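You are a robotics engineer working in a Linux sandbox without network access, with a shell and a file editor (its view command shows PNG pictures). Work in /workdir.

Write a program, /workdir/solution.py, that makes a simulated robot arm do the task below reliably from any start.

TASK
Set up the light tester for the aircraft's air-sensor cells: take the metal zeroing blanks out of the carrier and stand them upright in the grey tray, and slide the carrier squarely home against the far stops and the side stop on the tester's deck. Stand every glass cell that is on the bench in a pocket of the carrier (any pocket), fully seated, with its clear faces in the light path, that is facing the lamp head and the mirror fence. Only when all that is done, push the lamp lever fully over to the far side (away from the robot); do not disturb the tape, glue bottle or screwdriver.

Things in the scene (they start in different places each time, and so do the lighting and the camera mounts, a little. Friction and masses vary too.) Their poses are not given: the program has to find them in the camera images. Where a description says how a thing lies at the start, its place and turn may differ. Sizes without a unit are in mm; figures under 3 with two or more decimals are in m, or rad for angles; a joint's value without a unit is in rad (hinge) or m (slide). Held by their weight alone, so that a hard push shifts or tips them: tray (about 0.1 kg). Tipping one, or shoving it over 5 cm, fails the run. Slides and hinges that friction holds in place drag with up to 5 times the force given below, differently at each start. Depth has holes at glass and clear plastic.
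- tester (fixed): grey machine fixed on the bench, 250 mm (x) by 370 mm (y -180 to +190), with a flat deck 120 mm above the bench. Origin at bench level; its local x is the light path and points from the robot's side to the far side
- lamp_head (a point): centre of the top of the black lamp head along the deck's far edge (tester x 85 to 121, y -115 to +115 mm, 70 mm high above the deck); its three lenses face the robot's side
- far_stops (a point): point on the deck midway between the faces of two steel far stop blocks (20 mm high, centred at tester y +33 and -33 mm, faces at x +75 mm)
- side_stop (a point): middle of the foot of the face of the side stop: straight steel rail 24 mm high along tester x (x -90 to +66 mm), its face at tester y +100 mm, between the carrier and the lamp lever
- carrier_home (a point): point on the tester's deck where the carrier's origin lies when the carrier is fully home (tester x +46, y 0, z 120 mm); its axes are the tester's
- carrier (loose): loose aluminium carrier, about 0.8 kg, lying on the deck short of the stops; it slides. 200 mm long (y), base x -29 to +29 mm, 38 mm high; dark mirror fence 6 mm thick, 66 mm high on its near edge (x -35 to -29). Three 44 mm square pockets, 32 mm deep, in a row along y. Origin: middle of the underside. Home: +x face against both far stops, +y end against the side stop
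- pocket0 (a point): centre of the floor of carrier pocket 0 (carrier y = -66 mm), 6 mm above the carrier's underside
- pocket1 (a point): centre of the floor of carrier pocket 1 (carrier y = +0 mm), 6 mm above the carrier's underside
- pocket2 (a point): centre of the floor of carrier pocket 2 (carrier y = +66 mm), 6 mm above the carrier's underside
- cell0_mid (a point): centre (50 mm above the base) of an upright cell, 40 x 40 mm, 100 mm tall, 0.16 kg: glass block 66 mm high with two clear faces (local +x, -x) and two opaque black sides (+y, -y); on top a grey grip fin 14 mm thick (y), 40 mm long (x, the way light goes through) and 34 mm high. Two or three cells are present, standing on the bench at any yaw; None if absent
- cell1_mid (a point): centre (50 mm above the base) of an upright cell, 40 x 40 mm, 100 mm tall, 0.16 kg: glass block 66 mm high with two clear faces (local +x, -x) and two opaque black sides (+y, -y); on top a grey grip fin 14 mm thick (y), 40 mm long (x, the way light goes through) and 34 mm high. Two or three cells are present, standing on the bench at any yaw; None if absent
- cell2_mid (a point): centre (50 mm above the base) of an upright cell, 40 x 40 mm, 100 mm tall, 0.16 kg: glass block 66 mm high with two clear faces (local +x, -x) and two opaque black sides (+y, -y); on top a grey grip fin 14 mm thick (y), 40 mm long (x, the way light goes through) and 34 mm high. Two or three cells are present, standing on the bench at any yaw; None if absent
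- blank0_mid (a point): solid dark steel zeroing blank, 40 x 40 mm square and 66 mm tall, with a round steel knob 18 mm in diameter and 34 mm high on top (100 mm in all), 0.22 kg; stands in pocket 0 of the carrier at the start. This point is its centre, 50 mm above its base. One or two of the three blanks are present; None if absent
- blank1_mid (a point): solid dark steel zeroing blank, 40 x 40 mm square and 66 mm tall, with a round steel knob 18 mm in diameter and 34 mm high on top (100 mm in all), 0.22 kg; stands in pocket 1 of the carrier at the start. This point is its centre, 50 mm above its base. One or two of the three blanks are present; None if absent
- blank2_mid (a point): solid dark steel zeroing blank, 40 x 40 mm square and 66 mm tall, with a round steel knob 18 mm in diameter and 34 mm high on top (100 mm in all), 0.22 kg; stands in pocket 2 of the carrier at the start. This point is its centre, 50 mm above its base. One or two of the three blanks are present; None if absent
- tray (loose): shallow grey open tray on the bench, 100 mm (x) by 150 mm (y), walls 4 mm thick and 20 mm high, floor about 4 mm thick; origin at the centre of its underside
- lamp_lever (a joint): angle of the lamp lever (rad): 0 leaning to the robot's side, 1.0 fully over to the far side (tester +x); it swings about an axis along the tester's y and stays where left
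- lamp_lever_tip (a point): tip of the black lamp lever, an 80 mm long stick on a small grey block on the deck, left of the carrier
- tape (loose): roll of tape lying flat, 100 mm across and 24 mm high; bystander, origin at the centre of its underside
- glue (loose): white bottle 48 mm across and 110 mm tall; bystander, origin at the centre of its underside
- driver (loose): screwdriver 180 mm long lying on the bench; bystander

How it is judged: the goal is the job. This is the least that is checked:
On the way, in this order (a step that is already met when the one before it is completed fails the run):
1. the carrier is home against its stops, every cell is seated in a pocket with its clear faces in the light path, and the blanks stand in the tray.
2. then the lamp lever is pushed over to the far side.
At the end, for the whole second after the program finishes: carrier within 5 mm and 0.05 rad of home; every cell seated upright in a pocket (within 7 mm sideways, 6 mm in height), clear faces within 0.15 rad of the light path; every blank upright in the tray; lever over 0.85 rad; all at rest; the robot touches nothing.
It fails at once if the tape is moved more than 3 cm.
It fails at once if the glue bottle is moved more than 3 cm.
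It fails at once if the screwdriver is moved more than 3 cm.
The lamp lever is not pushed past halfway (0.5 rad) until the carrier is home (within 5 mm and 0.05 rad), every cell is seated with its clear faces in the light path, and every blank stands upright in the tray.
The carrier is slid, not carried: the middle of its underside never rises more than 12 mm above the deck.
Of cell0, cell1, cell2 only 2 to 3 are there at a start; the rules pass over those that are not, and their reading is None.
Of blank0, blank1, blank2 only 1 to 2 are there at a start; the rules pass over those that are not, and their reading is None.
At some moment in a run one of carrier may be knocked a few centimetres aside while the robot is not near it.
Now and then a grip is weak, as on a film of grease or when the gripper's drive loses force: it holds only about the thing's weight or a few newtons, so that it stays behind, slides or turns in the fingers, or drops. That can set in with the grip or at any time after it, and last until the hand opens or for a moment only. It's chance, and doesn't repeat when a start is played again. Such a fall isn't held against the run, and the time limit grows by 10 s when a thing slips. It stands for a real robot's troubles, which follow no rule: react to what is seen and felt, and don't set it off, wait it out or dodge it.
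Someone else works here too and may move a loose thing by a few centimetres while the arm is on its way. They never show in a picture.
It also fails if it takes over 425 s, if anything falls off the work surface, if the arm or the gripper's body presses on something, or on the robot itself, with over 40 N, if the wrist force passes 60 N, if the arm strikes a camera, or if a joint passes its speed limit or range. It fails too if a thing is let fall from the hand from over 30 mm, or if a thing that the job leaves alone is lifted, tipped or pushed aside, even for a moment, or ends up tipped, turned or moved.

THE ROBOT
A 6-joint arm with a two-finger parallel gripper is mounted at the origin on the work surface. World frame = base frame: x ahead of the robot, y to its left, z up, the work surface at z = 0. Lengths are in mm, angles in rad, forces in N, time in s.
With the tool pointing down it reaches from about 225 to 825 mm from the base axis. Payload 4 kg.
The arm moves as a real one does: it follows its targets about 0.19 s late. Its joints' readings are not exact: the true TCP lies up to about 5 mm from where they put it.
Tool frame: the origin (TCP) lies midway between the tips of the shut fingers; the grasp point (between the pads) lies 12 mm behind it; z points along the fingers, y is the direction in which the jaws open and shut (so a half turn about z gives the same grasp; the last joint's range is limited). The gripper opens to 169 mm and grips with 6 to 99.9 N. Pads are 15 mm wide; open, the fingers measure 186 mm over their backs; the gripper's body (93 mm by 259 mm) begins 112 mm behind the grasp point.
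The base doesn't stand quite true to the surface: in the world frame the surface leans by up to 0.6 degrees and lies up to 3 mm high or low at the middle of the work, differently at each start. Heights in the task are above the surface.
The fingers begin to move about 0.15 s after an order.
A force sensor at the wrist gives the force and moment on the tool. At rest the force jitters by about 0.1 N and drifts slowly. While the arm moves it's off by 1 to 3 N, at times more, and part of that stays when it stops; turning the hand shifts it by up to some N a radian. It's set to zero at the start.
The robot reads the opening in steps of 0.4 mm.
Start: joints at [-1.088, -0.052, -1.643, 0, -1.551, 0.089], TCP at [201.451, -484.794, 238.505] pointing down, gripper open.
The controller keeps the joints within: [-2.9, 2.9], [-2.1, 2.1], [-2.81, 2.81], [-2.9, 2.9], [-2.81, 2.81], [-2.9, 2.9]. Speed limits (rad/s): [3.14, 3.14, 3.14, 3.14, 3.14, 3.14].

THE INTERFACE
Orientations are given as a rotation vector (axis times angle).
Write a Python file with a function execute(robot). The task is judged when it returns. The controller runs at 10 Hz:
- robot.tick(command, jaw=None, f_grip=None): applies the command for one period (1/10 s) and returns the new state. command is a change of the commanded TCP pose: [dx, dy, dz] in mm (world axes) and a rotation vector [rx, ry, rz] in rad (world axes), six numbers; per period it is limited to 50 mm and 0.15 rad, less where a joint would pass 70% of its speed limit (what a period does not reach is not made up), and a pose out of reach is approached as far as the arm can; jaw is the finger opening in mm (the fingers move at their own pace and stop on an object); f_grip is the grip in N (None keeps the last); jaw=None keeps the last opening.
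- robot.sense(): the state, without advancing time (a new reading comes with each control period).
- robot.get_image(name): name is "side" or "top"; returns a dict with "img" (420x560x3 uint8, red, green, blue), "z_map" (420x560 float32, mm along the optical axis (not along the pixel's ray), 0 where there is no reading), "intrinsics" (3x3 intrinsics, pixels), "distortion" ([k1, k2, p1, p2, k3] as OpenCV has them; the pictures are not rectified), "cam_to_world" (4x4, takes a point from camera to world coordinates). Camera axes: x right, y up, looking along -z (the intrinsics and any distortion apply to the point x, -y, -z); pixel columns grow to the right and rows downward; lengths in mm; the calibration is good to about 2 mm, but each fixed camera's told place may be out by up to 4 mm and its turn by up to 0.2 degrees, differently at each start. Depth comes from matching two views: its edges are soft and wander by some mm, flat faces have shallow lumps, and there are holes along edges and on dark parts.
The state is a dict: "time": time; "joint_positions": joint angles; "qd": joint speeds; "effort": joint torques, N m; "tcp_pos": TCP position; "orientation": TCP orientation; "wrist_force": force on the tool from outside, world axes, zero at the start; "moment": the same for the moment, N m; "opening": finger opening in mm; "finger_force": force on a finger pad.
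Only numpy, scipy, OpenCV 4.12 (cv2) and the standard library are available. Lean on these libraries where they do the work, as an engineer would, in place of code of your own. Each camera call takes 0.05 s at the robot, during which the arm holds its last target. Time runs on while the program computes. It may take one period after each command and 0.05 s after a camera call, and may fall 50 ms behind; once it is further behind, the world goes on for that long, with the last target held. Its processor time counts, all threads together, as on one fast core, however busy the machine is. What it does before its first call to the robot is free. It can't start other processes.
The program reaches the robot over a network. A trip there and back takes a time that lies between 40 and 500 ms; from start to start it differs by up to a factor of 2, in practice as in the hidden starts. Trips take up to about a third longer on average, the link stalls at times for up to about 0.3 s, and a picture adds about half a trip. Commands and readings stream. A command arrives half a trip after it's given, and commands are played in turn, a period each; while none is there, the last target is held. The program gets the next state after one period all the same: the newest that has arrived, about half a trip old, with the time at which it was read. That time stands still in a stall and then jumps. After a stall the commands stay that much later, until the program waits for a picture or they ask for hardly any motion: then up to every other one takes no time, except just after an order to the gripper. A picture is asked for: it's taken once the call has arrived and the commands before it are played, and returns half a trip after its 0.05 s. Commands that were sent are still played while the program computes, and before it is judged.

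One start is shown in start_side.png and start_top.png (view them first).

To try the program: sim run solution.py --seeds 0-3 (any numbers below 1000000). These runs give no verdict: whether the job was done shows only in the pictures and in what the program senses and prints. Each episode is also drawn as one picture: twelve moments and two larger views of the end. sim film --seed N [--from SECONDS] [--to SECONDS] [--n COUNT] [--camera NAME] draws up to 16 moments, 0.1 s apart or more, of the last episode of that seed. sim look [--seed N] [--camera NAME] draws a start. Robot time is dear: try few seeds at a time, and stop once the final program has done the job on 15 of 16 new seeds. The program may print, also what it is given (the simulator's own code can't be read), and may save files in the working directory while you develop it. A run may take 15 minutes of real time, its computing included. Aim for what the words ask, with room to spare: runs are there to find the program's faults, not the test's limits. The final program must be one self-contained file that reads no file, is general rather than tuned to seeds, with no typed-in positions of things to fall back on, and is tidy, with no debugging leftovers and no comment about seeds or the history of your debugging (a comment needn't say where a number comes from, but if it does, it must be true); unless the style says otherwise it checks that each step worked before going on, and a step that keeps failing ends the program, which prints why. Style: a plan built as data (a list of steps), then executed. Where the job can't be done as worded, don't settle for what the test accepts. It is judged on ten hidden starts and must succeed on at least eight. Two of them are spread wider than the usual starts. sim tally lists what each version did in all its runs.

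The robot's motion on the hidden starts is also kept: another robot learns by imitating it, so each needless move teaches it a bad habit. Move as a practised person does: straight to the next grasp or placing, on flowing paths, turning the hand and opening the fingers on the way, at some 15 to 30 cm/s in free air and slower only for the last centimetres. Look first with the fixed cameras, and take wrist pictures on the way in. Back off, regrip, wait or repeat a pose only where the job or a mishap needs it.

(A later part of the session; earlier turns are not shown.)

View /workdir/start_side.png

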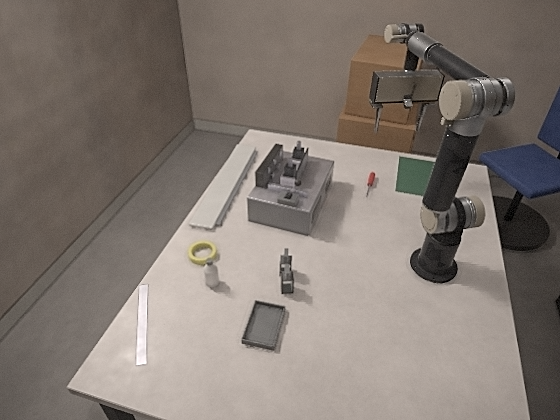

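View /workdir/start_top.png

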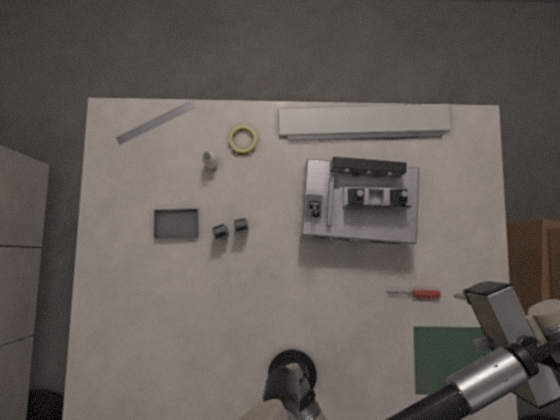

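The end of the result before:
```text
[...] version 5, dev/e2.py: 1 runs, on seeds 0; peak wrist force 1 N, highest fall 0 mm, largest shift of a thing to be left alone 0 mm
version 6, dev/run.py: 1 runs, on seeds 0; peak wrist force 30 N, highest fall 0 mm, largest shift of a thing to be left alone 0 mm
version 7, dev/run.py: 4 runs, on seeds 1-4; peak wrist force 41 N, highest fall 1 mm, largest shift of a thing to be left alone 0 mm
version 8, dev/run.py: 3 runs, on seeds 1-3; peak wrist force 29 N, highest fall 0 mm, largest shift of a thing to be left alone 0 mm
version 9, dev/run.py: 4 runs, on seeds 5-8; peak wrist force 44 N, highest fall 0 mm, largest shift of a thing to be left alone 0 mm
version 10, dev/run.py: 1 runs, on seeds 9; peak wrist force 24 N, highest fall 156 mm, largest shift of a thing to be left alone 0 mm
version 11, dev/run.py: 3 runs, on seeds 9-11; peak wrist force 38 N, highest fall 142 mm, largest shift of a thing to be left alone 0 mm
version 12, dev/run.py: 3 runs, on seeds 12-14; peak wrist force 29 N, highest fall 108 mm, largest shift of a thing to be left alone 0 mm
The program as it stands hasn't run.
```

```bash
cd /workdir; sed -n 165,350p dev/p2_see.py; cat dev/p3_scene.py
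```

```bash
cd /workdir; cat dev/p4_arm.py; sed -n 1,180p dev/p5_job.py
```

```text
    radius = np.hypot(cloud[..., 0], cloud[..., 1])
    return (radius > 200) & (radius < 950) & (cloud[..., 0] > 100)


def sharpest_yaw(view, tester):
    """The yaw at which the tester's long edges look sharpest when averaged along their length."""
    turns, sharpness = np.arange(-12, 13) * .0025, 0
    poses = tester @ frame(np.zeros(3), np.outer(turns, Z))
    for a, b, across in TESTER_LINES:
        strip = np.linspace(a, b, 60)[:, None] + np.arange(-8, 9)[:, None] * across
        u, v, _ = view.camera.project(strip.reshape(-1, 3), poses)
        profile = sample(view.grey, u, v, cv2.INTER_CUBIC).reshape(len(turns), 60, -1).mean(1)
        sharpness += np.sqrt((np.diff(profile) ** 2 * np.hanning(18)[1:-1]).sum(1))
    k = np.clip(sharpness.argmax(), 3, len(turns) - 4)
    curve = np.polyfit(turns[k - 3:k + 4], sharpness[k - 3:k + 4], 2)
    return yaw_of(tester) + np.clip(-curve[1] / (2 * curve[0]), turns[k - 3], turns[k + 3])


def find_tester(top, side):
    """The tester's pose as each of the two cameras sees it, with a common yaw."""
    cloud = top.cloud()
    deck = (in_reach(cloud) & (abs(cloud[..., 2] - DECK) < 9)).astype(np.uint8)
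    found = blobs(cv2.morphologyEx(deck, cv2.MORPH_OPEN, np.ones((3, 3))), 1500)
    if not found:
        raise Failure("the tester is not in sight")
    centre, size, angle = cv2.minAreaRect(cloud[found[0]][:, :2].copy())
    yaw = (np.radians(angle) + (size[0] > size[1]) * np.pi / 2 + np.pi / 2) % np.pi - np.pi / 2
    pose = flat(*centre, 0, yaw) @ frame((0, -5, 0))
    pose, _ = best_of(TESTER, [top], nudges(pose, planar(4, .015), 3), pose, edges=False)
    from_top, _ = refine(TESTER, [top], pose, planar(2, .008), 3)
    pose, _ = best_of(TESTER, [side], nudges(from_top, planar(3, .008), (5, 5, 0, 0, 0, 2)), from_top)
    from_side, _ = refine(TESTER, [side], pose, planar(1.5, .004))
    fits = ((top, from_top), (side, from_side))
    yaw = np.mean([sharpest_yaw(view, pose) for view, pose in fits])
    return [refine(TESTER, [view], flat(*pose[:3, 3], yaw), planar(1, 0))[0] for view, pose in fits]


def short_of_stops(poses, tester):
    """Which of the carrier's poses do not put it inside the lamp head or the side stop."""
    corners = apply(inv(tester) @ poses, lattice([-29, 29], [-100, 100], [0]))
    return (corners[..., 0] < 94).all(1) & (corners[..., 1] < 108).all(1)


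def find_carrier(views, tester):
    """Search the whole deck; whatever stands in a pocket counts in a pose's favour."""
    top, middle = views[0], tester @ frame((-15, -35, DECK))
    poses = nudges(middle, planar(9, .1), (9, 8, 0, 0, 0, 6), middle)
    poses = poses[short_of_stops(poses, tester)]
    score = top.depth_score(CARRIER, top.faces(CARRIER, middle), poses)
    for pocket in POCKETS:
        score += np.maximum(top.depth_score(BLANK, top.faces(BLANK, middle @ pocket)[::3], poses @ pocket), 0)
    pose = poses[score.argmax()]
    pose, _ = best_of(CARRIER, views, nudges(pose, planar(3, .03), 3), pose, edges=False)
    return refine(CARRIER, views, pose, planar(1.5, .012))[0]


def lever_at(angle):
    """Pose of the lever, in the tester's frame, at an angle or at each of several."""
    return frame(LEVER_PIVOT, np.multiply.outer(angle - LEVER_LEAN, Y))


def lever_angle(views, tester):
    angles = np.linspace(-.1, 1.15, 51)
    poses = tester @ lever_at(angles)
    return angles[scores(BALL, views, poses, poses[25], edges=False).argmax()]


def find_upright(shape, views, x, y):
    """Pose of a thing that stands on the bench with its top near (x, y)."""
    starts = [flat(x, y, 0, yaw) for yaw in np.arange(6) * np.pi / 6]
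    fits = [best_of(shape, views, nudges(p, planar(2.5, np.pi / 18), (2, 2, 0, 0, 0, 1)), p) for p in starts]
    return refine(shape, views, max(fits, key=lambda fit: fit[1])[0], planar(1.5, .07))[0]


def lightness(views, pose):
    """Brightness of a standing thing's lower part, as a share of the bench's around it."""
    angles = np.linspace(0, 2 * np.pi, 24, endpoint=False)
    ring = 70 * np.column_stack([np.cos(angles), np.sin(angles), 0 * angles])
    shares = []
    for view in views:
        pts = view.faces(CELL, pose)
        u, v, depth = view.camera.project(pts, pose)
        open_to_view = (pts[:, 2] < 67) & (sample(view.front, u, v)[0] > depth - 30)
        bench = np.percentile(sample(view.grey, *view.camera.project(ring, pose)[:2]), 70)
        shares.append(sample(view.grey, u, v)[0, open_to_view] / bench)
    return np.median(np.concatenate(shares))


def find_tray(top, side):
    """The tray is a low rectangle that is darker than the bench along all four sides."""
    step, size = 5., 360
    ticks = (np.arange(size) - size / 2) * step
    grid = lattice(ticks, ticks, [12.])
    u, v, depth = (a.reshape(size, size) for a in top.camera.project(grid))
    shade = np.log(sample(top.grey, u, v, cv2.INTER_LINEAR) + 5)
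    low = (abs(sample(top.front, u, v) - depth) < 30) & in_reach(grid).reshape(size, size)
    layers = cv2.merge([shade * low, low.astype(np.float32)])

    def mean(image, along_x, along_y):
        total, weight = cv2.split(cv2.blur(image, (along_y, along_x)))
        return total / np.maximum(weight, 1e-3), weight

    best_score, best = .25, None
    for yaw in np.arange(0, 180, 10):
        spin = cv2.getRotationMatrix2D((size / 2, size / 2), float(yaw), 1)
        turned = cv2.warpAffine(layers, spin, (size, size))
        inside, known = mean(turned, 17, 27)
        sides = []
        for window, axis, gap in (((3, 25), 0, 13), ((15, 3), 1, 18)):
            outside, seen = mean(turned, *window)
            sides += [np.roll(np.where(seen > .2, outside, -9), s, axis) - inside for s in (-gap, gap)]
        score = (np.min(sides, 0) + np.mean(sides, 0)) * (known > .7)
        if score.max() > best_score:
            row, col = np.unravel_index(score.argmax(), score.shape)
            y, x = (cv2.invertAffineTransform(spin) @ (col, row, 1) - size / 2) * step
            best_score, best = score.max(), flat(x, y, 0, -np.radians(yaw))
    if best is None:
        raise Failure("the tray is not in sight")
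    return refine(TRAY, [top, side], best, planar(2, .03), 3)[0]


def laid_flat(shape, pose, floors):
    """A pose that is nearly flat on one of the floors, made exactly so; any other pose unchanged."""
    axes = np.hstack([pose[:3, :3], -pose[:3, :3]])
    tilt = np.cross(axes[:, axes[2].argmax()], Z)
    middle = point(pose, 40 * Z)
    levelled = frame(middle, tilt) @ shifted(pose, -middle)
    lowest = apply(levelled, shape.corners)[:, 2].min()
    drop = min((floor - lowest for floor in floors), key=abs)
    return shifted(levelled, drop * Z) if norm(tilt) < .13 and abs(drop) < 7 else pose


def fit_fallen(shape, views, points, floors):
    """Fit a cell or blank, any way up, to a heap of points above one of the floors; returns (merit, pose)."""
    def explained(pose):
        near = np.exp(-(shape.distance(apply(inv(pose), points)) / 7) ** 2).sum()
        return near * (1 - presence(shape, views, pose)[1]) ** 2

    ways_up = [(40, frame(), yaw) for yaw in np.arange(6) * np.pi / 6]
    ways_up += [(20, frame(rotvec=np.pi / 2 * axis), yaw) for axis in (X, Y) for yaw in np.arange(18) * np.pi / 9]
    starts = [flat(*points.mean(0)[:2], floor + height, yaw) @ lie @ frame(-40 * Z)
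              for floor in floors for height, lie, yaw in ways_up]
    rough = [best_of(shape, views, nudges(pose, planar(8, 0), 4), pose, edges=False)[0] for pose in starts]
    fits = []
    for pose in sorted(rough, key=explained)[-5:]:
        for steps, first in ((planar(2.5, .1), 2), ((2, 2, 3, .12, .12, .05), 1)):
            pose, score = refine(shape, views, pose, steps, first, frame(point(pose, 40 * Z)))
        fits.append((score * explained(pose), pose))
    return max(fits, key=lambda fit: fit[0])


def track(thing, views, possible, load):
    """A thing's new pose if it has clearly been slid aside (by up to 6 cm), else None.

    `possible` picks the poses it could have; `load` lists the cells and blanks that move with it.
    """
    shape, pose = thing.shape, thing.pose

    def load_score(poses):
        return sum(.4 * scores(t.shape, views, poses @ t.local, t.pose, edges=False) for t in load)

    def polished(start, first):
        fit, score = refine(shape, views, start, planar(1.3, turn / 4), first)
        return score + (DEPTH_WEIGHT * load_score(fit[None])[0] if load else 0), fit

    turn = 6 / norm(shape.corners[:, :2], axis=1).max()
    poses = nudges(pose, planar(5, turn), (12, 12, 0, 0, 0, min(4, int(.7 / turn))))
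    poses = poses[norm((poses - pose)[:, :3, 3], axis=1) <= 60]
    poses = poses[possible(poses)]
    score = scores(shape, views, poses, pose, edges=shape is TRAY) + load_score(poses)
    fits = []
    while len(poses) and len(fits) < 3:
        start = poses[score.argmax()]
        fits.append(polished(best_of(shape, views, nudges(start, planar(2.2, turn / 2.5), 2), start)[0], 1))
        apart = norm((poses - start)[:, :3, 3], axis=1) > 8
        poses, score = poses[apart], score[apart]
    stay, still = polished(pose, 1)
    best, found = max(fits, key=lambda fit: fit[0], default=(0, pose))
    gone = norm(apply(found, shape.corners) - apply(pose, shape.corners), axis=1)
    if best - stay < .15 * abs(stay) or max(gone.max() / 2, norm((found - pose)[:3, 3])) < 7:
        return None
    (count_then, crisp_then), (count_now, crisp_now) = (crispness(shape, views, p) for p in (still, found))
    faded = count_then > .5 * count_now and crisp_now > 1.25 * crisp_then
    return found if faded or presence(shape, views, pose)[1] > .16 else None


# ---------------------------------------------------------------- the scene


class Thing:
    """A shape with a pose: on its own, or relative to the thing that holds it."""

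    def __init__(self, name, shape, local, holder=None):
        self.name, self.shape, self.local, self.holder = name, shape, local, holder

    @property
    def pose(self):
        return self.local if self.holder is None else self.holder.pose @ self.local

    @property
    def upright(self):
        return self.pose[2, 2] > np.cos(.15)


class Relief:
    """Height of whatever stands on the bench, on a grid."""
    STEP, HALF = 4., 1000.

    def __init__(self, heights=None):
        n = int(2 * self.HALF / self.STEP)
        self.heights = np.zeros((n, n), np.float32) if heights is None else heights

    def _index(self, points):
        index = np.rint((np.nan_to_num(points[..., :2]) + self.HALF) / self.STEP).astype(np.int32)
        return np.clip(index, 0, len(self.heights) - 1)

    def at(self, points):
        index = self._index(points)
        return self.heights[index[..., 1], index[..., 0]]

    def with_points(self, points):
        heights, index = self.heights.copy(), self._index(points)
        np.maximum.at(heights, (index[:, 1], index[:, 0]), points[:, 2])
        return Relief(heights)

    def with_things(self, things):
        heights = np.zeros_like(self.heights)
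        boxes = [box for t in things for box in apply(t.pose, t.shape.corners).reshape(-1, 8, 3)]
        for box in sorted(boxes, key=lambda box: box[:, 2].max()):
            cv2.fillConvexPoly(heights, cv2.convexHull(self._index(box)), float(box[:, 2].max()))
        return Relief(np.maximum(heights, self.heights))

    def grown(self, margin):
        size = 2 * int(round(margin / self.STEP)) + 1
        return Relief(cv2.dilate(self.heights, cv2.getStructuringElement(cv2.MORPH_ELLIPSE, (size, size))))

    def clearance(self, poses, points):
        """Least height of the points above the relief, for a pose or for each of a stack of poses."""
        world = apply(poses, points)
        return (world[..., 2] - self.at(world)).min(-1)


class Scene:
    """What the cameras have found."""

    def __init__(self, top, side):
        views = [top, side]
        told = [level(view) for view in views]
        from_top, from_side = find_tester(top, side)
        gap = (from_top - from_side)[:3, 3]
        side.camera.pose = shifted(side.camera.pose, gap)
        self.to_world = between(told[0], told[1] @ frame(-gap), .5)
        self.tester = Thing("tester", TESTER, from_top)
        self.lever = Thing("lever", LEVER, lever_at(lever_angle(views, from_top)), self.tester)
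        self.block = Thing("lever block", LEVER_BLOCK, from_top)
        self.carrier = Thing("carrier", CARRIER, find_carrier(views, from_top))
        self.tray = Thing("tray", TRAY, find_tray(top, side))
        self.carrier_home = False
        self.blanks = [Thing(f"blank {i}", BLANK, pocket, self.carrier) for i, pocket in enumerate(POCKETS)
                       if presence(BLANK, [top], self.carrier.pose @ pocket)[1] < .4]
        self.cells, self.bottles = [], []
        cloud = top.cloud()
        tall = in_reach(cloud) & (abs(cloud[..., 2] - 102) < 18)
        tall[tall] = TESTER.distance(apply(inv(from_top), cloud[tall])) > 18
        standing = [find_upright(CELL, views, *cloud[blob][:, :2].mean(0)) for blob in blobs(tall, 14)]
        shades = [lightness(views, pose) for pose in standing]
        for pose, shade in zip(standing, shades):
            if shade >= max(*shades, .55):
                self.bottles.append(Thing("glue", GLUE, pose))
            elif presence(CELL, views, pose)[1] < .4:
                self.cells.append(Thing(f"cell {len(self.cells)}", CELL, pose))
        if not (1 <= len(self.blanks) <= 2 and 2 <= len(self.cells) <= 3):
            raise Failure(f"found {len(self.blanks)} blanks and {len(self.cells)} cells, which cannot be right")
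        rest = top.solid_points()
        self.clutter = Relief().with_points(self.unexplained(rest[(rest[:, 2] > 14) & (rest[:, 2] < 130)], 16))

    @property
    def pieces(self):
        return self.blanks + self.cells

    def things(self, *without):
        every = [self.tester, self.block, self.lever, self.carrier, self.tray] + self.bottles + self.pieces
        return [t for t in every if t not in without]

    def relief(self, *without):
        return self.clutter.with_things(self.things(*without))

    def unexplained(self, points, margin, *without):
        for thing in self.things(*without):
            points = points[thing.shape.distance(apply(inv(thing.pose), points)) > margin]
        return points

    def moved(self, thing, views, otherwise=None):
        """The new pose of a thing that has been slid aside."""
        def possible(poses):
            if thing is self.carrier:
                return short_of_stops(poses, self.tester.pose)
            if thing is self.tray:
                return np.ones(len(poses), bool)
            return self.relief(thing).grown(14).at(poses[:, :3, 3]) < thing.pose[2, 3] + 45

        pose = track(thing, views, possible, [t for t in self.pieces if t.holder is thing])
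        return otherwise if pose is None else pose

    def follow(self, thing, views):
        """Update the pose of a thing, or of its holder, that has been moved; tells whether it was."""
        thing = thing.holder or thing
        pose = self.moved(thing, views)
        if pose is not None:
            print(f"the {thing.name} has been moved by {norm((pose - thing.pose)[:3, 3]):.0f} mm")
            thing.local = pose
            self.carrier_home &= thing is not self.carrier
        return pose is not None

    def glance(self, views, without=None):
        """Keep up with the cells that still stand on the bench."""
        for cell in self.cells:
            if cell.holder is None and cell is not without and presence(CELL, views, cell.pose)[1] > .3:
                self.follow(cell, views)

    def settle(self, thing, pose):
        """Note where a cell or blank rests: seated in a pocket, standing in the tray, or loose."""
        thing.holder, thing.local = None, pose
        if not thing.upright:
            return
        in_carrier, in_tray = inv(self.carrier.pose) @ pose, inv(self.tray.pose) @ pose
        for pocket in POCKETS:
            if norm((in_carrier - pocket)[:3, 3]) < 9:
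                quarters = round(yaw_of(in_carrier) / (np.pi / 2))
                thing.holder, thing.local = self.carrier, pocket @ flat(0, 0, 0, quarters * np.pi / 2)
        if (abs(in_tray[:3, 3] - TRAY_FLOOR * Z) < (32, 57, 7)).all():
            thing.holder, thing.local = self.tray, flat(*in_tray[:2, 3], TRAY_FLOOR, yaw_of(in_tray))

    def in_place(self, thing):
        if thing.shape is BLANK:
            return thing.holder is self.tray
        return thing.holder is self.carrier and abs(thing.local[0, 0]) > .9

    def search(self, lost, views):
        """Find the cells and blanks that are not where they should be, among the points nothing else explains."""
        pts = np.vstack([view.solid_points() for view in views])
        pts = pts[(pts[:, 2] > 16) & (pts[:, 2] < 270)]
        pts = pts[pts[:, 2] > self.clutter.grown(16).at(pts) + 14]
        while lost:
            below = self.relief(*lost)
            pts = self.unexplained(pts[pts[:, 2] < below.grown(30).at(pts) + 115], 9, *lost)
            if len(pts) < 20:
                raise Failure(f"the {lost[0].name} is nowhere to be seen")
            tree = KDTree(pts)
            centre = pts[tree.query_ball_point(pts, 30, return_length=True).argmax()]
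            heap = pts[tree.query_ball_point(centre, 65)]
            around = below.at(heap.mean(0) + lattice([-25, 0, 25], [-25, 0, 25], [0]))
            floors = [z for z in FLOORS if (abs(around - z) < 2).any()] or [around.min()]
            fits = {shape: fit_fallen(shape, views, heap, floors) for shape in (CELL, BLANK)
                    if any(thing.shape is shape for thing in lost)}
            shape = max(fits, key=lambda shape: fits[shape][0])
            pose = laid_flat(shape, fits[shape][1], floors)
            thing = min((t for t in lost if t.shape is shape), key=lambda t: norm((t.pose - pose)[:3, 3]))
            if presence(shape, views, pose)[1] > .35:
                raise Failure(f"the {thing.name} cannot be made out")
            self.settle(thing, pose)
            lost = [t for t in lost if t is not thing]
```

```text
# ---------------------------------------------------------------- the arm

PERIOD = .1
CRUISE, NEAR, TURN_RATE = 280., 140., 1.1
LIGHT_GRIP, FIRM_GRIP = 16., 40.
TOUCH = 2.5
PAD_WIDTH, FINGER_THICKNESS, PAD_DEPTH, FINGER_GIVE = 15., 8.5, 12., .7
SENSOR_BEHIND = 270.
SHOULDER_HEIGHT, SHOULDER_ASIDE, UPPER_ARM, FOREARM, HAND_LENGTH = 232.4, -46.5, 407.5, 544.3, 390.2
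JOINT_RANGE = np.array([2.9, 2.1, 2.81, 2.9, 2.81, 2.9])
DOWN = frame(rotvec=np.pi * X)


def joints_for(poses):
    """Joint angles, elbow up, for a stack of tool poses; NaN where out of reach."""
    x, y, z = (poses[:, :3, 3] - HAND_LENGTH * poses[:, :3, 2] - SHOULDER_HEIGHT * Z).T
    with np.errstate(invalid="ignore"):
        out = np.sqrt(x * x + y * y - SHOULDER_ASIDE ** 2)
        bend = np.arccos((out ** 2 + z ** 2 - UPPER_ARM ** 2 - FOREARM ** 2) / (2 * UPPER_ARM * FOREARM))
    base = np.arctan2(y, x) - np.arctan2(SHOULDER_ASIDE, out)
    lift = np.arctan2(out, z) - np.arctan2(FOREARM * np.sin(bend), UPPER_ARM + FOREARM * np.cos(bend))
    forearm = Rotation.from_euler("ZY", np.nan_to_num(np.column_stack([base, lift + bend])))
    w = (forearm.inv() * Rotation.from_matrix(poses[:, :3, :3])).as_matrix()
    return np.column_stack([base, lift, -bend, np.arctan2(w[:, 1, 2], w[:, 0, 2]),
                            -np.arccos(np.clip(w[:, 2, 2], -1, 1)), np.arctan2(-w[:, 2, 1], w[:, 2, 0])])


def workable(poses):
    """Whether a sequence of tool poses keeps well inside the joints' ranges and off the singularities."""
    q = joints_for(np.asarray(poses))
    return bool((abs(q) < JOINT_RANGE - .1).all() and (q[:, 2] < -.25).all() and (q[:, 4] < -.3).all()
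                and (abs(np.diff(q, axis=0)) < 2).all())


def hand_points(opening):
    """Points on the outside of the hand, in the tool frame."""
    sides = np.array([[-1], [1]])
    tips = lattice([-7.5, 0, 7.5], (sides * (opening / 2 + np.array([0, 9]))).ravel(), np.arange(-60, 1, 20))
    roots = lattice([-13, 0, 13], (sides * (opening / 2 + np.array([3, 14]))).ravel(), [-70, -100])
    slides = lattice([-28, -14, 0, 14, 28], (sides * (opening / 2 + np.arange(0, 51, 12))).ravel(), [-124])
    body = lattice(np.linspace(-30, 30, 6), np.linspace(-130, 130, 21), [-145, -245])
    bracket = lattice([-40, -52, -64], [-16, 0, 16], [-124, -165])
    wrist = lattice([-65, 0, 65], [-65, 0, 65], [-330, -450])
    return np.vstack([tips, roots, slides, body, bracket, wrist])


def taut(heights):
    """The heights of a string pulled tight over equally spaced posts."""
    index = np.arange(len(heights))
    hull = ConvexHull(np.vstack([np.column_stack([index, heights]), [(0, -1e4), (index[-1], -1e4)]])).vertices
    hull = np.sort(hull[hull < len(heights)])
    return np.interp(index, hull, heights[hull])


class Arm:
    """Streams commands, and reports poses and forces in the bench frame."""

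    def __init__(self, robot, to_world):
        self.robot, self.to_world = robot, to_world
        self.history = deque([robot.sense()], maxlen=5)
        self.command, self.step, self.rests = self._read(), np.zeros(6), 0
        self.jaw, self.squeeze, self.held_width = self.state["opening"], LIGHT_GRIP, None
        self.zero = np.zeros((2, 3))

    @property
    def state(self):
        return self.history[-1]

    def _read(self):
        return frame(self.state["tcp_pos"], self.state["orientation"])

    @property
    def target(self):
        return inv(self.to_world) @ self.command

    @property
    def pose(self):
        return inv(self.to_world) @ self._read()

    def wrench(self, count=1):
        """Force and moment (N mm) on the tool since the last tare, as the median of the last readings."""
        readings = [(s["wrist_force"], 1e3 * s["moment"]) for s in list(self.history)[-count:]]
        return np.median(readings, 0) @ self.to_world[:3, :3] - self.zero

    def tare(self, count=1):
        self.zero = self.zero + self.wrench(count)

    def correct(self, offset):
        """The hand is really this far from where it was believed to be."""
        self.to_world = self.to_world @ frame(-np.asarray(offset))

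    def tick(self, pose):
        command = self.to_world @ pose
        self.step = np.append((command - self.command)[:3, 3], turn_between(self.command, command))
        self.history.append(self.robot.tick(self.step, jaw=self.jaw, f_grip=self.squeeze))
        self.command = command
        if self.held_width and self.state["opening"] < self.held_width - 6:
            self.held_width = None
            self.brake()
            raise Mishap("it slipped out of the fingers")

    def hold(self, periods):
        for _ in range(periods):
            self.tick(self.target)

    def brake(self):
        for _ in range(3):
            half, pose = self.step / 2, self.target
            self.tick(frame(pose[:3, 3] + half[:3], half[3:]) @ shifted(pose, -pose[:3, 3]))

    def picture(self, name):
        shot = self.robot.get_image(name)
        self.history.append(self.robot.sense())
        return shot

    def anchor(self):
        """At rest in free air, the reading shows where the summed commands have really led."""
        if abs(self.state["qd"]).max() < .01:
            self.rests = 1 if norm((self.command - self._read())[:3, 3]) > 2 else self.rests + 1
            self.command = between(self.command, self._read(), 1 / self.rests)

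    def glide(self, legs, limit=None, jaw=None):
        """Move smoothly through (pose, speed) legs, setting the jaw once the first leg is done.

        A force above the limit is a collision.
        """
        start = self.target
        knots = np.array([np.append(p[:3, 3], turn_between(start, p)) for p in [start] + [p for p, _ in legs]])
        steps = np.diff(knots, axis=0)
        times = np.maximum(norm(steps[:, :3], axis=1) / [v for _, v in legs], norm(steps[:, 3:], axis=1) / TURN_RATE)
        times = np.append(0, np.cumsum(times + 1e-6))
        blend = np.hanning(23) / np.hanning(23).sum()
        ticks = np.arange(1, np.ceil(times[-1] / PERIOD) + 5) * PERIOD
        moments = ticks[:, None] - np.linspace(-.02, 4.2 * PERIOD, len(blend))
        path = np.column_stack([np.interp(moments, times, knot) @ blend for knot in knots.T])
        armed = False
        for moment, pose in zip(moments.mean(1), frame(path[:, :3], path[:, 3:]) @ shifted(start, -start[:3, 3])):
            if jaw is not None and moment > times[1]:
                self.jaw = jaw
            self.tick(pose)
            if limit and norm(self.wrench()[0]) < limit:
                armed = True
            elif armed:
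                self.give_way()
                raise Collision("the hand ran into something")

    def give_way(self):
        """Take the load off: go back to where the arm was last read."""
        for pose in between(self.target, self.pose, np.array([.6, 1])):
            self.tick(pose)
        self.hold(5)

    def feel(self, direction, sure, most, force, speed=9., lead=3.):
        """Creep along a direction until the force rises (True) or the hand has gone `most` mm (False).

        Beyond the first `sure` mm the command stays at most `lead` mm ahead of the reading. The arm
        yields like a spring, so that bounds the force however late the readings come.
        """
        start, gone = self.target, 0.
        for _ in range(int(4 * most / speed / PERIOD) + 30):
            reached = (self.pose - start)[:3, 3] @ direction
            if -self.wrench()[0] @ direction > force:
                return True
            if reached > most:
                return False
            gone = max(gone, min(gone + speed * PERIOD, max(sure, reached + lead)))
            self.tick(shifted(start, gone * direction))
        raise Mishap("the hand is stuck")


# ---------------------------------------------------------------- grasps

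Grasp = namedtuple("Grasp", "tool width jaw cost")


def grasps_for(shape):
    """Ways to hold a cell or blank: (those from above, by the fin or knob; all of them, for a fallen one)."""
    top = (40, 14) if shape is CELL else (18, 18)
    holds = [(89, Y, top[1], 10, 0), (89, X, top[0], 10, 0), (44, X, 40, 8, -1), (44, Y, 40, 8, -1), (50, Z, 100, 4, 2)]
    standing, fallen = [], []
    for height, across, width, depth, cost in holds:
        for side, tilt, play in lattice((1, -1), np.radians(np.arange(-180, 180, 15)), (30, 16)):
            along = -X if across is Z else -Z
            tool = frame(height * Z)
            tool[:3, :3] = np.column_stack([np.cross(side * across, along), side * across, along])
            tool = tool @ frame(rotvec=tilt * Y) @ frame(depth * Z)
            if shape.distance(apply(tool, hand_points(width + 1))).min() < 0:
                continue
            cramped = (30 - play) / 20
            fallen.append(Grasp(tool, width, width + play, cost + cramped))
            if width < 20 and abs(tilt) < .8:
                standing.append(Grasp(tool, width, width + play, 4 * abs(tilt) + cramped))
    return standing, fallen


GRASPS = {shape: grasps_for(shape) for shape in (CELL, BLANK)}


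def choose_grasp(scene, arm, thing, holder, spot):
    """The grasp, and the thing's turn at its spot, that fit at both ends with the least turning; or None."""
    relief = scene.relief(thing).grown(5)
    base = np.eye(4) if holder is None else holder.pose
    turns = {scene.carrier: 2, scene.tray: 4, None: 8 if spot[2, 2] > .9 else 1}[holder]
    spots = [frame(spot[:3, 3], 2 * np.pi * k / turns * Z) @ shifted(spot, -spot[:3, 3]) for k in range(turns)]
    options = []
    for grasp in GRASPS[thing.shape][not thing.upright]:
        pick = thing.pose @ grasp.tool
        if pick[2, 2] > -.45 or abs(pick[2, 1]) > .6:
            continue
        pts = hand_points(grasp.jaw)
        room = relief.clearance(pick, pts)
        for turned in spots if room > 2 else ():
            put = base @ turned @ grasp.tool
            if put[2, 2] > -.2 or (holder is scene.carrier and put[:3, 1] @ base[:3, 1] > 0):
                continue
            tight = max(8 - min(room, relief.clearance(put, pts)), 0)
            cost = grasp.cost + tight / 2 + norm(turn_between(arm.target, pick)) + norm(turn_between(pick, put))
            if tight <= 6:
                options.append((cost + 8 * abs(pick[2, 1]) + 3 * (pick[2, 2] + put[2, 2]), grasp, turned, pick, put))
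    for _, grasp, turned, pick, put in sorted(options, key=lambda option: option[0]):
        stops = [arm.target, shifted(pick, 60 * Z), pick, shifted(pick, 100 * Z), shifted(put, 100 * Z), put]
        if workable(arm.to_world @ np.vstack([between(a, b, np.linspace(0, 1, 6)) for a, b in pairwise(stops)])):
            return grasp, turned
    return None


# ---------------------------------------------------------------- the steps

HEADROOM = 24.
AIMING_HEIGHT = 145.
STANDBY = flat(260, -400, 330, -.6) @ DOWN


class Job:
    def __init__(self, robot):
        shots = [robot.get_image(name) for name in ("top", "side")]
        self.cameras = {name: Camera(shot) for name, shot in zip(("top", "side"), shots)}
        self.scene = Scene(*[View(camera, [shot]) for camera, shot in zip(self.cameras.values(), shots)])
        self.arm = Arm(robot, self.scene.to_world)
        self.calibrated = False
        self.held = self.grasp = self.grip = self.doubtful = None

    def look(self, *names, settle=0):
        """Take pictures with the hand in free air; `settle` periods first let it come to rest."""
        self.arm.hold(settle)
        views = [View(self.cameras[name], [self.arm.picture(name)]) for name in names]
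        self.arm.tare()
        if settle:
            self.arm.anchor()
        self.scene.glance(views, self.doubtful)
        if presence(CARRIER, views, self.scene.carrier.pose)[1] > .16:
            self.follow_carrier(views)
        return views

    def follow_carrier(self, views):
        """Catch a knock to the carrier. The side camera notices it; it takes both cameras to place it well."""
        carrier = self.scene.carrier
        before = carrier.pose
        if self.scene.follow(carrier, views):
            if len(views) == 1:
                views = views + [View(self.cameras["top"], [self.arm.picture("top")])]
            seen, carrier.local = carrier.local, before
            carrier.local, _ = refine(CARRIER, views, self.scene.moved(carrier, views, seen), planar(1.3, .01), 3)

    def outline(self, jaw):
        """Points on the hand, now and with its next opening, and on what it holds, in the tool frame."""
        pts = [hand_points(self.arm.held_width or self.arm.jaw)]
        if jaw is not None:
            pts.append(hand_points(jaw))
        if self.held is not None:
            pts.append(apply(inv(self.grip), np.vstack([self.held.shape.corners, self.held.shape.faces[::3]])))
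        return np.vstack(pts)

    def travel(self, goal, jaw=None, onward=()):
        """Go over everything in the way, to as low above the goal as is safe, and then along any onward legs."""
        relief = self.scene.relief(self.held).grown(14)
        poses = between(self.arm.target, goal, np.linspace(0, 1, 40))
        lift = np.maximum(HEADROOM - relief.clearance(poses, self.outline(jaw)), 0)
        if self.held is not None and lift[0] > HEADROOM - 5:
            lift[0] = max(lift[0], 60)
        poses[:, 2, 3] = taut(poses[:, 2, 3] + lift)
        if not workable(self.arm.to_world @ poses):
            raise Mishap("the way there is out of the arm's range")
        self.arm.glide([(poses[0], 1.3 * NEAR), *((pose, CRUISE) for pose in poses[1:]), *onward], 25, jaw)

    # Sliding the carrier home

    def push_to_stop(self, legs, flush, direction):
        """Slide the carrier along legs and on to a stop that is due at `flush`; returns how early it came."""
        arm = self.arm
        arm.glide(legs, limit=40)
        if not arm.feel(direction, 6, 18, 10, speed=20, lead=8):
            raise Mishap("the carrier met no stop")
        early = (flush - arm.pose)[:3, 3] @ direction
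        if early > (4 if self.calibrated else 16):
            raise Mishap("the carrier stuck short of a stop")
        return early

    def slide_home(self):
        """Push the fence to the far stops and the carrier's end to the side stop, then seat it in the corner.

        Where the stops are felt corrects the hand's pose.
        """
        arm, scene = self.arm, self.scene
        carrier, home = scene.carrier, scene.tester.pose @ HOME
        ahead, left = home[:3, 0], home[:3, 1]
        spread, slant, height = 104., .25, 15.
        behind = FENCE_BACK - PAD_WIDTH / 2
        for _ in range(3):
            believed = carrier.pose
            aside = min((inv(home) @ believed)[1, 3], 0)
            start = believed @ frame((behind - 18, 0, height)) @ DOWN
            self.travel(shifted(start, 60 * Z), spread)
            side, = self.look("side", settle=4)
            self.follow_carrier([side])
            if np.allclose(carrier.pose, believed):
                break
        sighted = arm.to_world @ arm.pose
        square = home @ frame((behind, aside, height)) @ DOWN
        legs = [(start, NEAR), (shifted(square, -9 * ahead), 90), (shifted(square, -2 * ahead), 35)]
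        arm.correct(self.push_to_stop(legs, square, ahead) * ahead)

        def cradle(y, clear, turn=slant):
            """The left finger at the fence, the right finger's pad at y along the carrier's home."""
            reach = PAD_WIDTH / 2 * np.cos(turn) + FINGER_THICKNESS / 2 * np.sin(turn)
            half = (spread + FINGER_THICKNESS) / 2
            return home @ flat(FENCE_BACK - reach - clear + half * np.sin(turn),
                               y + spread / 2 * np.cos(turn) - PAD_WIDTH / 2 * np.sin(turn), height, turn) @ DOWN

        end = aside + CARRIER_END
        legs = [(shifted(square, -9 * ahead), 70), (cradle(end - 24, 9, 0), NEAR), (cradle(end - 20, 3), 80),
                (cradle(end - 14, 0), 60), (cradle(CARRIER_END - 10, 0), 85), (cradle(CARRIER_END - 4, 0), 35)]
        arm.correct(self.push_to_stop(legs, cradle(CARRIER_END + FINGER_GIVE, 0), left) * left)
        self.push_to_stop([(cradle(CARRIER_END - 1, 0), 60)], cradle(CARRIER_END, 0), ahead)
        carrier.local, scene.carrier_home = home, True
        arm.glide([(cradle(CARRIER_END - 1, 4), 60), (cradle(CARRIER_END - 7, 8), 80)])
        if not self.calibrated:
            believed = inv(arm.to_world) @ sighted
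            arm.correct((refine(HAND_BODY, [side], believed, (0, 0, 1.5, 0, 0, 0), 6)[0] - believed)[:3, 3])
            self.calibrated = True

    # Moving a cell or a blank

    def pick_up(self, thing, holder, spot):
        """Grip a thing; returns its pose-to-be in the holder."""
        arm = self.arm
        for _ in range(3):
            choice = choose_grasp(self.scene, arm, thing, holder, spot)
            if choice is None:
                raise Mishap(f"there is no room to take hold of the {thing.name}")
```

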